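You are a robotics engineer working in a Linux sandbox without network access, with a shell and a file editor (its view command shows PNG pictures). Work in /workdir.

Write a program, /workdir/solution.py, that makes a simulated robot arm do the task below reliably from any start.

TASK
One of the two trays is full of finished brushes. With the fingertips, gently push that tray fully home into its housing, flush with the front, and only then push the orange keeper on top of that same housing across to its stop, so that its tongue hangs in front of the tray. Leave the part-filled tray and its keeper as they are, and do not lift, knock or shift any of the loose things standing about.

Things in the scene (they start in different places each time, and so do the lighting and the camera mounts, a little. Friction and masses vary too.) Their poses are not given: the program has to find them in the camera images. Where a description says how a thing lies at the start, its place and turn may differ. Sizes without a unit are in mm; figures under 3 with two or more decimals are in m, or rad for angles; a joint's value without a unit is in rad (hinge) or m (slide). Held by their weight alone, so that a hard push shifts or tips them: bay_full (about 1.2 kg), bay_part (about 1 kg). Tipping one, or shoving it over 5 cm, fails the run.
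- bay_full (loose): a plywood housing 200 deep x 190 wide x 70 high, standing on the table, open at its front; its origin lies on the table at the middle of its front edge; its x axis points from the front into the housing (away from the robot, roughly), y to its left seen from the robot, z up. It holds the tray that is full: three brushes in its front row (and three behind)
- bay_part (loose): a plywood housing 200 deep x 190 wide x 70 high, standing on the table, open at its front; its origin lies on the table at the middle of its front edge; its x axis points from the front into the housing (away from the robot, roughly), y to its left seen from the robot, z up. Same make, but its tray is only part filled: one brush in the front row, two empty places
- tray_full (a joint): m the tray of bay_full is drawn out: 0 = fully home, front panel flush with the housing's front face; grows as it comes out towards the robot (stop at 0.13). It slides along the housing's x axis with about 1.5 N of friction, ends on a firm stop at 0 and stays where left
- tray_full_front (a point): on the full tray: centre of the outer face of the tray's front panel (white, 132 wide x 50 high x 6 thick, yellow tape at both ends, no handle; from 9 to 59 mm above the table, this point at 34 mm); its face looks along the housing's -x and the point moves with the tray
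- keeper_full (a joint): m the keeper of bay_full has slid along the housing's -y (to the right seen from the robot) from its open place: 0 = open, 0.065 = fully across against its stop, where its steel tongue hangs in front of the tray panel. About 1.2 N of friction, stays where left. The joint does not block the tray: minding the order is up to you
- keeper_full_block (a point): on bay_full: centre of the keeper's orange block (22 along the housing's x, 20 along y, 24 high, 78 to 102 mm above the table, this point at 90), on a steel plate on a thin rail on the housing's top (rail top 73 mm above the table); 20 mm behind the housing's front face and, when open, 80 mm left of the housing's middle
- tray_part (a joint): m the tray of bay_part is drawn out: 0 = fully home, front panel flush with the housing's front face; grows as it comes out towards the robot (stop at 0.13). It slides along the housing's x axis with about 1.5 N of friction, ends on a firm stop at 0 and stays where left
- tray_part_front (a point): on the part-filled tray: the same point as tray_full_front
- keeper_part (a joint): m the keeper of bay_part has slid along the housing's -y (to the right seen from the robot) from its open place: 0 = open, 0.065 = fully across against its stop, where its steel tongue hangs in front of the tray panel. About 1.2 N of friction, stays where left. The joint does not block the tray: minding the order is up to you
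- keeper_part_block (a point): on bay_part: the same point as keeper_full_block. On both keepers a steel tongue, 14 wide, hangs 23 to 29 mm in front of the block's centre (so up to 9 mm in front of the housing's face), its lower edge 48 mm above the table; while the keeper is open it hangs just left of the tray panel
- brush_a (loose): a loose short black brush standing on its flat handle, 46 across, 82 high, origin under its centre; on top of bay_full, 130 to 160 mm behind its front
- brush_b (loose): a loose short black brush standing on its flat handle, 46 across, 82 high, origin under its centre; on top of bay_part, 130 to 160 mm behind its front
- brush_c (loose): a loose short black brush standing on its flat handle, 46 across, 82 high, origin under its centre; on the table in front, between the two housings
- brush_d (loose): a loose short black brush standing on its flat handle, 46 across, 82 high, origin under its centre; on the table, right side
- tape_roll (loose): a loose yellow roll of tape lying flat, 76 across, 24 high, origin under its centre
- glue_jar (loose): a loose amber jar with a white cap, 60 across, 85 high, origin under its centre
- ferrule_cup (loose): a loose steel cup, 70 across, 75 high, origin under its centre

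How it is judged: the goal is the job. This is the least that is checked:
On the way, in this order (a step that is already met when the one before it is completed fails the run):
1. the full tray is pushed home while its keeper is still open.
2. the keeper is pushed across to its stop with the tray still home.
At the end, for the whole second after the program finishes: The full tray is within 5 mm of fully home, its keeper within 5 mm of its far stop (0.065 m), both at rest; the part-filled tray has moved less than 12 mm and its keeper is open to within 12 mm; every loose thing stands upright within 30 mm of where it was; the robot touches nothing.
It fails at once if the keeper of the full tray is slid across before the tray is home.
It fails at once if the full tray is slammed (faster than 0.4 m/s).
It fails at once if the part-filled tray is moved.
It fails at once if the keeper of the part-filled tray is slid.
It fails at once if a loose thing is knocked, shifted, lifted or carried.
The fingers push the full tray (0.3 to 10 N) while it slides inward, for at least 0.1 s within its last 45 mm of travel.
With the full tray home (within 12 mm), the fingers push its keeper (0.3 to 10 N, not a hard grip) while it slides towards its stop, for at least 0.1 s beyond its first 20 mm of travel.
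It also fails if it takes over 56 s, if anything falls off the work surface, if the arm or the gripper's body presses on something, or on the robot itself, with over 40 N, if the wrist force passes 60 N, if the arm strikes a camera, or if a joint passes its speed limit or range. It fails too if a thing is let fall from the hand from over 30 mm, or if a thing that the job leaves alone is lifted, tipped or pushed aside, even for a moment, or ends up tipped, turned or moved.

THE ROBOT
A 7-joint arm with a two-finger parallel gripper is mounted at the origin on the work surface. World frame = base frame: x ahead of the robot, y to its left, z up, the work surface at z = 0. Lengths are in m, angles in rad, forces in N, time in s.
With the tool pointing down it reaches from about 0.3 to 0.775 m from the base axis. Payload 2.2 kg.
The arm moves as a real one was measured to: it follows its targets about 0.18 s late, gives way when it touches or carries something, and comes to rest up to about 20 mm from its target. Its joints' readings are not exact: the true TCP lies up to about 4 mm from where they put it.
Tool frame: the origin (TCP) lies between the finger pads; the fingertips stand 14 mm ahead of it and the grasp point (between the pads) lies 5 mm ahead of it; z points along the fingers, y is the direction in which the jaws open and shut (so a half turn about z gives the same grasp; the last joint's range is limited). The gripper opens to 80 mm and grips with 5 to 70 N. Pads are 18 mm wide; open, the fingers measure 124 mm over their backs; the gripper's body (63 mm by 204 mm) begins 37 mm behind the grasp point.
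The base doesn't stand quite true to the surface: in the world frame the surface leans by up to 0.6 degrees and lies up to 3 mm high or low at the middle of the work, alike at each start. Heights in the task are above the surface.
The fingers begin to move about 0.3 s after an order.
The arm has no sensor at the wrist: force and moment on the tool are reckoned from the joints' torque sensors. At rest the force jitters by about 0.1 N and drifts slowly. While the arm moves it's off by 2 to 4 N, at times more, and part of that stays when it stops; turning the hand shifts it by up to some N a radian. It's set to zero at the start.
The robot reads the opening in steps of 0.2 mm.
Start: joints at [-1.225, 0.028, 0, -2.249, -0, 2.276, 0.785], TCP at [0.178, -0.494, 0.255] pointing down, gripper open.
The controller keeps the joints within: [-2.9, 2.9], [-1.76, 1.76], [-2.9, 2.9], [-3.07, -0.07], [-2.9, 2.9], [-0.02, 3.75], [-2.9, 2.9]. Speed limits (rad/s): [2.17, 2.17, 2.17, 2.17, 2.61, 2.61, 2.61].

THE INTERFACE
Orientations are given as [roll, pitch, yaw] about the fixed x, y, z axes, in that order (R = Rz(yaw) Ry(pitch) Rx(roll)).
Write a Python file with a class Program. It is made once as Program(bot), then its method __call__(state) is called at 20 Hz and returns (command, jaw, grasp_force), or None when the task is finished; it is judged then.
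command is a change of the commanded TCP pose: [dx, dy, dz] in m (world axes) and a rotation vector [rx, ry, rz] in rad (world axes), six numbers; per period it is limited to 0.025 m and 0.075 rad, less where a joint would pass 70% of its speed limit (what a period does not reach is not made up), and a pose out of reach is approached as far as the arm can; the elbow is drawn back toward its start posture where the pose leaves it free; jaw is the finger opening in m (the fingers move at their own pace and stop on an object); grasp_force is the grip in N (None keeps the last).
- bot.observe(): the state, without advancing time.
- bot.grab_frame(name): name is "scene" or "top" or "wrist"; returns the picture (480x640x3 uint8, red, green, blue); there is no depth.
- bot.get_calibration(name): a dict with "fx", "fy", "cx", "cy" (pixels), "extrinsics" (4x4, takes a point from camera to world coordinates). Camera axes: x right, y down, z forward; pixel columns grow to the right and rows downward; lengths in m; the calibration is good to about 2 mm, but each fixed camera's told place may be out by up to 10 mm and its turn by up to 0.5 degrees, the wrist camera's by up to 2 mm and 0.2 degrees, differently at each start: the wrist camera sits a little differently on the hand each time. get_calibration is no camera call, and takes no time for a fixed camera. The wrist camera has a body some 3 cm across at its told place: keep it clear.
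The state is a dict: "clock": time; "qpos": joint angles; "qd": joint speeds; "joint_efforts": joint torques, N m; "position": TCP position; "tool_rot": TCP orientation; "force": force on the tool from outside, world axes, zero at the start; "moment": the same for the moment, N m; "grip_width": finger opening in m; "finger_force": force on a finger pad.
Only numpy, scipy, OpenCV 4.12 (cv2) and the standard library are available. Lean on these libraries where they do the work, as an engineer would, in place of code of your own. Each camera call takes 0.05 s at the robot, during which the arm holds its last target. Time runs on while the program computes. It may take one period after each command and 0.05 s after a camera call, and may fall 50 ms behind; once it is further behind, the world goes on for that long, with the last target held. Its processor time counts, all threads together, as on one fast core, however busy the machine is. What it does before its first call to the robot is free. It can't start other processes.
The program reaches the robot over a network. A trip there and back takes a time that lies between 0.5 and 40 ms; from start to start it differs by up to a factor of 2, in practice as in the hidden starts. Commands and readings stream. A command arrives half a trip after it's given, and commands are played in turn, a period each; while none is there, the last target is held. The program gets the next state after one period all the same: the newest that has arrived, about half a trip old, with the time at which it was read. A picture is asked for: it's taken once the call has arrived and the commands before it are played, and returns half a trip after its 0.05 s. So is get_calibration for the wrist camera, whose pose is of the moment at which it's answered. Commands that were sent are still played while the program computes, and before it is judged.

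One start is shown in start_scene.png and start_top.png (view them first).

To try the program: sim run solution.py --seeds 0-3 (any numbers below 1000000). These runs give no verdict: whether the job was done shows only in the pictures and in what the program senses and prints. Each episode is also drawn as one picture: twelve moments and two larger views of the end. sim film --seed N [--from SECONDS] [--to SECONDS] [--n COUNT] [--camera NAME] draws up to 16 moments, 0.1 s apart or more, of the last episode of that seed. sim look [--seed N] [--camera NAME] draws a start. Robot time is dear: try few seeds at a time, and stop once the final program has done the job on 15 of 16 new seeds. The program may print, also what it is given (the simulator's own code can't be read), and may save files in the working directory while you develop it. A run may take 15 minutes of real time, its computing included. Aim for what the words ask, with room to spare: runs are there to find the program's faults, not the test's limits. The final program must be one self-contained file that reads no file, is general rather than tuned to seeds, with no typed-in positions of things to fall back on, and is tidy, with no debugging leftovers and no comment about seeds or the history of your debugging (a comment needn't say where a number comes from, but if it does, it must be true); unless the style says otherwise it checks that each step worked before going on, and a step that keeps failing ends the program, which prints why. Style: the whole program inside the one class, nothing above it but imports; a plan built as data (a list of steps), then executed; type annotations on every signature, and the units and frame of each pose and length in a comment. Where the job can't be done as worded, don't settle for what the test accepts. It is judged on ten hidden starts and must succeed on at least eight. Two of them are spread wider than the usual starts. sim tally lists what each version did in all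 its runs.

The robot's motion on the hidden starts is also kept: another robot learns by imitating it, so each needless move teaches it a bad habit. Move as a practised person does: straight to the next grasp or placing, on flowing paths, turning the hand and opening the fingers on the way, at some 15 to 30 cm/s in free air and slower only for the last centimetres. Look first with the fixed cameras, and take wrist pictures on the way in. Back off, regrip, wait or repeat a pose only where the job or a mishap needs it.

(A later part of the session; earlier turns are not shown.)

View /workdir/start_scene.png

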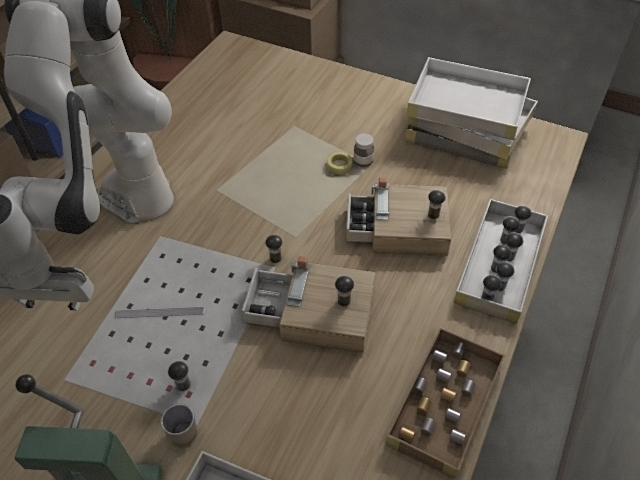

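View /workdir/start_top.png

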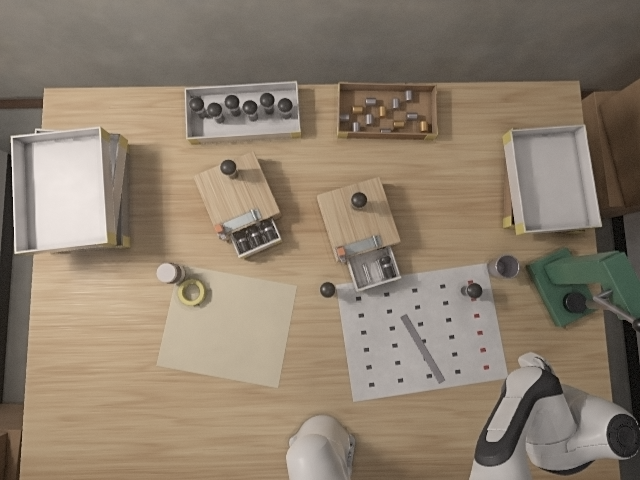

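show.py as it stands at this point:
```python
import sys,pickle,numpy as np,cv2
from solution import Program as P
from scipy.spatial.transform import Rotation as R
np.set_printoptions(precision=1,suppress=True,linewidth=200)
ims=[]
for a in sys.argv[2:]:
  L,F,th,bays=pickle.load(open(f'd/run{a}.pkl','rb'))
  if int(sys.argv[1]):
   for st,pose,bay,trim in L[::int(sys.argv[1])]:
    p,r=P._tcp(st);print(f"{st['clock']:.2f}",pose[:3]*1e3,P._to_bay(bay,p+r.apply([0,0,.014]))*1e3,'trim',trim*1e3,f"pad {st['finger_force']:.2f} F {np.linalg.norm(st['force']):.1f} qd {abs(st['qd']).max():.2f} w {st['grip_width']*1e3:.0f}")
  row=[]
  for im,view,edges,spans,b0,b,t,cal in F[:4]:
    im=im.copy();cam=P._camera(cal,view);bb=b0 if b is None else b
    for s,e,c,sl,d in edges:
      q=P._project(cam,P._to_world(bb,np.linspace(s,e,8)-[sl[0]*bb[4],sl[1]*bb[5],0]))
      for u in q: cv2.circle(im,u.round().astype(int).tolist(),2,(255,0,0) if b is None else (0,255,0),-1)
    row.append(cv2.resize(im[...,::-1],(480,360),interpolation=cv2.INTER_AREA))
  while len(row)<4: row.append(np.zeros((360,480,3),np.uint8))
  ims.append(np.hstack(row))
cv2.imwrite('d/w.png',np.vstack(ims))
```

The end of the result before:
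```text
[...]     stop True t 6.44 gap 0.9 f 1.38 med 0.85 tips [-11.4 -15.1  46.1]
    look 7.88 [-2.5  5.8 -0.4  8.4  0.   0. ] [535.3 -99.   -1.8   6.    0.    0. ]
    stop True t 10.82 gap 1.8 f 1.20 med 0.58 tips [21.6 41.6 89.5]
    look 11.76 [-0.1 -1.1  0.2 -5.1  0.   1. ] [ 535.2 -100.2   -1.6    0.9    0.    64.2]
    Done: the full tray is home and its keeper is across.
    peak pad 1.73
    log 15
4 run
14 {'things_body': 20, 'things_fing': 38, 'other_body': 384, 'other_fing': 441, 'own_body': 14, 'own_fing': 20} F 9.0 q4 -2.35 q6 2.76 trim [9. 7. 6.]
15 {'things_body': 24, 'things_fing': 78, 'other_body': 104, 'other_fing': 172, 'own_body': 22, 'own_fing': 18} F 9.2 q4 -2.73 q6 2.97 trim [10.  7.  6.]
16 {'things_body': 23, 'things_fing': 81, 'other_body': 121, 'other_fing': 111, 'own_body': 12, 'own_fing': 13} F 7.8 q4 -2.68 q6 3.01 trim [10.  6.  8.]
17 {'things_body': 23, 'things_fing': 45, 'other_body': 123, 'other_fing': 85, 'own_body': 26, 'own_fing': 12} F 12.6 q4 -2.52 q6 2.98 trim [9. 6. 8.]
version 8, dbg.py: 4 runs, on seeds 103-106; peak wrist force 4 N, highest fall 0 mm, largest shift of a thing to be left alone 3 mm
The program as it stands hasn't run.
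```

```bash
cd /workdir; python3 show.py 1 16 | awk '$1>6.1&&$1<8.4'; echo; python3 show.py 1 14 | awk '$1>4.2&&$1<6.4'; python3 cal.py 14 16; python3 show.py 0 14 16
```

View /workdir/d/w.png

```text
6.13 [-29.  -5.  47.] [-51.   -4.4  47.6] trim [ 7.2  1.5 -0.8] pad 0.87 F 6.1 qd 0.21 w 0
6.18 [-25.7  -5.   47. ] [-47.7  -4.4  47.5] trim [ 7.2  1.5 -0.8] pad 0.87 F 5.8 qd 0.21 w 0
6.23 [-22.7  -5.   47. ] [-45.   -3.9  47.4] trim [ 7.2  1.4 -0.9] pad 0.86 F 6.0 qd 0.17 w 0
6.37 [-20.6  -5.   47. ] [-37.   -3.9  47.3] trim [ 7.2  1.3 -0.9] pad 0.84 F 7.0 qd 0.16 w 0
6.42 [-18.8  -5.   47. ] [-34.2  -3.9  47.2] trim [ 7.2  1.3 -0.9] pad 0.80 F 6.0 qd 0.13 w 0
6.47 [-17.1  -5.   47. ] [-32.   -3.9  47.1] trim [ 7.2  1.2 -0.9] pad 0.84 F 6.5 qd 0.12 w 0
6.52 [-15.6  -5.   47. ] [-29.8  -3.8  47.1] trim [ 7.2  1.1 -0.9] pad 0.84 F 6.6 qd 0.12 w 0
6.57 [-14.2  -5.   47. ] [-27.6  -3.8  47.1] trim [ 7.2  1.  -0.9] pad 0.83 F 6.1 qd 0.11 w 0
6.62 [-13.1  -5.   47. ] [-25.6  -3.7  47.1] trim [ 7.2  0.9 -0.9] pad 0.83 F 6.6 qd 0.11 w 0
6.67 [-12.2  -5.   47. ] [-23.5  -3.6  47. ] trim [ 7.2  0.8 -1. ] pad 0.83 F 5.9 qd 0.11 w 0
6.72 [-11.6  -5.   47. ] [-21.6  -3.6  47. ] trim [ 7.3  0.6 -1. ] pad 0.82 F 6.2 qd 0.10 w 0
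6.77 [-11.1  -5.   47. ] [-19.7  -3.5  47. ] trim [ 7.3  0.5 -1. ] pad 0.81 F 7.0 qd 0.10 w 0
6.82 [-10.7  -5.   47. ] [-18.   -3.5  47. ] trim [ 7.3  0.3 -0.9] pad 0.80 F 6.9 qd 0.08 w 0
6.87 [-10.2  -5.   47. ] [-16.5  -3.5  46.9] trim [ 7.3  0.2 -0.9] pad 0.79 F 7.5 qd 0.07 w 0
6.92 [-9.8 -5.  47. ] [-15.3  -3.6  46.9] trim [ 7.3  0.1 -0.9] pad 0.78 F 7.7 qd 0.06 w 0
6.97 [-9.3 -5.  47. ] [-14.3  -3.6  46.8] trim [ 7.3 -0.1 -0.9] pad 0.77 F 7.5 qd 0.06 w 0
7.02 [-8.9 -5.  47. ] [-13.5  -3.7  46.8] trim [ 7.3 -0.2 -0.9] pad 0.77 F 7.6 qd 0.06 w 0
7.07 [-8.4 -5.  47. ] [-12.8  -3.8  46.8] trim [ 7.4 -0.3 -0.9] pad 0.77 F 7.6 qd 0.06 w 0
7.12 [-8. -5. 47.] [-12.2  -3.9  46.7] trim [ 7.4 -0.4 -0.8] pad 0.77 F 7.7 qd 0.06 w 0
7.17 [-7.5 -5.  47. ] [-11.7  -3.9  46.7] trim [ 7.4 -0.5 -0.8] pad 0.76 F 7.6 qd 0.05 w 0
7.22 [-7.1 -5.  47. ] [-11.3  -4.   46.7] trim [ 7.4 -0.6 -0.8] pad 0.76 F 7.4 qd 0.05 w 0
7.27 [-6.6 -5.  47. ] [-10.9  -4.1  46.7] trim [ 7.4 -0.7 -0.7] pad 0.77 F 7.4 qd 0.05 w 0
7.32 [-6.2 -5.  47. ] [-10.5  -4.2  46.6] trim [ 7.4 -0.8 -0.7] pad 0.77 F 7.6 qd 0.05 w 0
7.37 [-5.7 -5.  47. ] [-10.1  -4.3  46.6] trim [ 7.4 -0.9 -0.7] pad 0.77 F 7.5 qd 0.05 w 0
7.42 [-5.3 -5.  47. ] [-9.6 -4.4 46.6] trim [ 7.4 -0.9 -0.6] pad 0.77 F 7.6 qd 0.05 w 0
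7.47 [-4.8 -5.  47. ] [-9.2 -4.5 46.6] trim [ 7.4 -1.  -0.6] pad 0.77 F 7.7 qd 0.05 w 0
7.52 [-4.4 -5.  47. ] [-8.8 -4.6 46.6] trim [ 7.4 -1.  -0.5] pad 0.77 F 7.7 qd 0.05 w 0
7.57 [-3.9 -5.  47. ] [-8.4 -4.7 46.6] trim [ 7.4 -1.1 -0.5] pad 0.77 F 7.5 qd 0.05 w 0
7.62 [-3.5 -5.  47. ] [-7.9 -4.7 46.6] trim [ 7.4 -1.1 -0.5] pad 0.77 F 7.3 qd 0.05 w 0
7.67 [-3. -5. 47.] [-7.5 -4.8 46.6] trim [ 7.4 -1.1 -0.4] pad 0.77 F 7.3 qd 0.04 w 0
7.72 [-2.6 -5.  47. ] [-7.1 -4.9 46.6] trim [ 7.4 -1.1 -0.4] pad 0.77 F 7.1 qd 0.05 w 0
7.77 [-2.1 -5.  47. ] [-6.6 -4.9 46.6] trim [ 7.4 -1.1 -0.3] pad 0.77 F 7.0 qd 0.05 w 0
7.82 [-1.7 -5.  47. ] [-6.2 -4.9 46.6] trim [ 7.4 -1.1 -0.3] pad 0.77 F 7.1 qd 0.04 w 0
7.87 [-1.2 -5.  47. ] [-5.7 -5.  46.6] trim [ 7.4 -1.1 -0.2] pad 0.77 F 7.1 qd 0.04 w 0
7.92 [-0.8 -5.  47. ] [-5.3 -5.  46.6] trim [ 7.4 -1.1 -0.2] pad 0.77 F 7.0 qd 0.04 w 0
7.97 [-0.3 -5.  47. ] [-4.9 -5.  46.6] trim [ 7.4 -1.1 -0.2] pad 0.77 F 6.9 qd 0.04 w 0
8.02 [-7.2 -5.  47.2] [-4.5 -5.  46.6] trim [ 0.2 -1.9 -0.2] pad 1.07 F 6.9 qd 0.04 w 0
8.07 [-9.3 -5.  47.9] [-4.2 -5.2 46.5] trim [-0.1 -1.9 -0.1] pad 1.17 F 6.9 qd 0.04 w 0
8.12 [-12.6  -5.   49.6] [-4.  -5.4 46.5] trim [-0.4 -1.9 -0. ] pad 1.10 F 6.9 qd 0.04 w 0
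8.17 [-16.6  -5.   52.7] [-4.  -5.5 46.5] trim [-0.7 -1.9  0.1] pad 0.74 F 5.6 qd 0.03 w 0
8.22 [-20.3  -5.   57.4] [-4.5 -5.6 46.1] trim [-1.  -1.9  0.2] pad 0.00 F 4.0 qd 0.05 w 0
8.27 [-22.9  -5.   63. ] [-5.5 -5.8 45.5] trim [-1.2 -1.8  0.3] pad 0.00 F 3.7 qd 0.05 w 0
8.32 [-24.6  -5.   69.2] [-7.  -5.9 44.6] trim [-1.2 -1.7  0.6] pad 0.00 F 3.1 qd 0.08 w 0
8.37 [-25.5  -5.   75.8] [-9.1 -5.8 44. ] trim [-1.3 -1.6  0.9] pad 0.00 F 2.6 qd 0.12 w 0

4.22 [-25.1  25.   47. ] [-47.9  23.1  48.2] trim [ 3.4 -2.  -1.5] pad 0.86 F 5.3 qd 0.19 w 0
4.28 [-22.4  25.   47. ] [-44.8  23.1  48.1] trim [ 3.3 -1.8 -1.6] pad 0.86 F 6.4 qd 0.12 w 0
4.40 [-21.1  25.   47. ] [-37.9  23.7  48. ] trim [ 3.3 -1.6 -1.7] pad 0.81 F 6.9 qd 0.10 w 0
4.53 [-20.1  25.   47. ] [-32.4  23.7  47.7] trim [ 3.2 -1.5 -1.8] pad 0.79 F 6.3 qd 0.06 w 0
4.58 [-18.8  25.   47. ] [-31.   23.8  47.6] trim [ 3.2 -1.3 -1.8] pad 0.77 F 6.5 qd 0.05 w 0
4.63 [-17.4  25.   47. ] [-29.9  23.8  47.5] trim [ 3.1 -1.1 -1.8] pad 0.79 F 6.6 qd 0.04 w 0
4.68 [-16.  25.  47.] [-28.8  23.8  47.5] trim [ 3.1 -1.  -1.9] pad 0.80 F 6.4 qd 0.04 w 0
4.73 [-14.8  25.   47. ] [-27.7  23.9  47.5] trim [ 3.  -0.9 -1.9] pad 0.80 F 6.0 qd 0.04 w 0
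4.78 [-13.9  25.   47. ] [-26.5  24.   47.5] trim [ 3.  -0.7 -2. ] pad 0.81 F 5.8 qd 0.05 w 0
4.83 [-13.1  25.   47. ] [-25.2  24.   47.5] trim [ 2.9 -0.6 -2. ] pad 0.82 F 5.5 qd 0.05 w 0
4.88 [-12.5  25.   47. ] [-23.7  24.1  47.4] trim [ 2.9 -0.5 -2.1] pad 0.82 F 5.6 qd 0.05 w 0
4.93 [-12.1  25.   47. ] [-22.2  24.1  47.4] trim [ 2.9 -0.4 -2.1] pad 0.81 F 5.3 qd 0.06 w 0
4.98 [-11.6  25.   47. ] [-20.7  24.2  47.4] trim [ 2.8 -0.3 -2.1] pad 0.79 F 4.9 qd 0.06 w 0
5.03 [-11.2  25.   47. ] [-19.4  24.2  47.3] trim [ 2.8 -0.2 -2.2] pad 0.78 F 5.1 qd 0.05 w 0
5.08 [-10.7  25.   47. ] [-18.3  24.3  47.2] trim [ 2.8 -0.2 -2.2] pad 0.77 F 5.3 qd 0.06 w 0
5.13 [-10.3  25.   47. ] [-17.4  24.3  47.1] trim [ 2.8 -0.1 -2.2] pad 0.76 F 5.2 qd 0.05 w 0
5.18 [-9.8 25.  47. ] [-16.7  24.4  47. ] trim [ 2.8 -0.  -2.2] pad 0.76 F 4.6 qd 0.05 w 0
5.23 [-9.4 25.  47. ] [-16.1  24.5  47. ] trim [ 2.7  0.  -2.2] pad 0.77 F 4.6 qd 0.04 w 0
5.28 [-8.9 25.  47. ] [-15.6  24.6  46.9] trim [ 2.7  0.1 -2.2] pad 0.77 F 4.3 qd 0.05 w 0
5.33 [-8.5 25.  47. ] [-15.2  24.6  46.8] trim [ 2.7  0.1 -2.2] pad 0.77 F 4.4 qd 0.04 w 0
5.38 [-8. 25. 47.] [-14.8  24.6  46.8] trim [ 2.7  0.1 -2.1] pad 0.77 F 4.9 qd 0.04 w 0
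5.43 [-7.6 25.  47. ] [-14.3  24.6  46.8] trim [ 2.7  0.2 -2.1] pad 0.77 F 4.9 qd 0.04 w 0
5.48 [-7.1 25.  47. ] [-13.9  24.6  46.8] trim [ 2.7  0.2 -2.1] pad 0.77 F 5.0 qd 0.04 w 0
5.53 [-6.7 25.  47. ] [-13.5  24.7  46.8] trim [ 2.7  0.2 -2.1] pad 0.77 F 5.0 qd 0.04 w 0
5.58 [-6.2 25.  47. ] [-13.   24.7  46.8] trim [ 2.7  0.3 -2.1] pad 0.77 F 4.5 qd 0.04 w 0
5.63 [-5.8 25.  47. ] [-12.6  24.7  46.8] trim [ 2.7  0.3 -2. ] pad 0.77 F 4.5 qd 0.04 w 0
5.68 [-5.3 25.  47. ] [-12.1  24.7  46.8] trim [ 2.6  0.3 -2. ] pad 0.77 F 4.6 qd 0.04 w 0
5.73 [-4.9 25.  47. ] [-11.7  24.7  46.8] trim [ 2.6  0.4 -2. ] pad 0.77 F 4.9 qd 0.04 w 0
5.78 [-4.4 25.  47. ] [-11.2  24.7  46.8] trim [ 2.6  0.4 -2. ] pad 0.77 F 5.0 qd 0.04 w 0
5.83 [-4. 25. 47.] [-10.8  24.7  46.8] trim [ 2.6  0.4 -2. ] pad 0.77 F 5.2 qd 0.04 w 0
5.88 [-3.5 25.  47. ] [-10.3  24.8  46.8] trim [ 2.6  0.4 -1.9] pad 0.77 F 5.2 qd 0.04 w 0
5.93 [-3.1 25.  47. ] [-9.9 24.8 46.8] trim [ 2.6  0.5 -1.9] pad 0.77 F 5.1 qd 0.04 w 0
5.98 [-2.6 25.  47. ] [-9.4 24.8 46.8] trim [ 2.6  0.5 -1.9] pad 0.77 F 5.0 qd 0.04 w 0
6.03 [-2.2 25.  47. ] [-9.  24.8 46.8] trim [ 2.6  0.5 -1.9] pad 0.77 F 5.0 qd 0.04 w 0
6.08 [-1.7 25.  47. ] [-8.6 24.8 46.8] trim [ 2.6  0.5 -1.8] pad 0.77 F 5.2 qd 0.04 w 0
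6.13 [-1.3 25.  47. ] [-8.1 24.8 46.8] trim [ 2.6  0.5 -1.8] pad 0.77 F 5.1 qd 0.04 w 0
6.18 [-10.6  25.   47.2] [-7.8 24.8 46.8] trim [ 0.1 -0.3 -1.8] pad 1.47 F 6.4 qd 0.04 w 0
6.23 [-12.7  25.   47.9] [-7.9 24.7 46.7] trim [-0.2 -0.3 -1.8] pad 1.22 F 6.2 qd 0.03 w 0
6.28 [-15.9  25.   49.5] [-7.9 24.7 46.7] trim [-0.5 -0.4 -1.7] pad 1.45 F 6.6 qd 0.02 w 0
6.33 [-19.9  25.   52.6] [-8.1 24.6 46.7] trim [-0.7 -0.4 -1.7] pad 0.44 F 5.1 qd 0.05 w 0
6.38 [-23.6  25.   57.3] [-8.7 24.3 46.4] trim [-0.9 -0.4 -1.6] pad 0.00 F 4.1 qd 0.07 w 0
run 14
tray [ 529.2 -315.2   -0.2  308.5   73.     0. ] [ 0.5  0.4 -0.  -0. ] cam [-57.8  63.3 245. ]
mid  None
mid  [ 529.7 -315.6   -0.3  304.9   24.     0. ] [ 3.5 -2.7  nan -0.  -0.4 -0.2] cam [  2.4  60.5 149.6]
keep [ 530.9 -310.1   -0.9  302.6    0.     0. ] [-0.  -0.   nan -0.1 -0.  -0.2 -0.  -0.5] cam [ 32.7  96.2 230.7]
end  [ 530.5 -311.6   -0.7  300.8    0.    63.8] [ 0.1 -0.3 -0.1 -0.1 -2.1  0.3  0.2  0.3] cam [ 52.9  78.2 261.4]
run 16
tray [521.7 180.1  -2.6 100.2  87.    0. ] [-0.3 -0.3 -0.  -0. ] cam [-75.9  15.4 237.9]
mid  [522.1 180.   -2.6 106.   33.7   0. ] [ 0.9 -0.4  nan  nan -0.3 -0.2] cam [  3.   23.3 149. ]
keep [526.9 182.7  -2.7 125.6   0.    0. ] [ 0.1 -0.5  nan -0.8 -0.1  0.2  0.3 -0. ] cam [ 26.2  86.6 240.3]
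end  [527.2 181.9  -2.6 121.9   0.   64.3] [ 0.5 -1.1 -0.  -0.  -2.2 -0.1  0.3 -0.1] cam [ 50.1  76.1 268.7]
```

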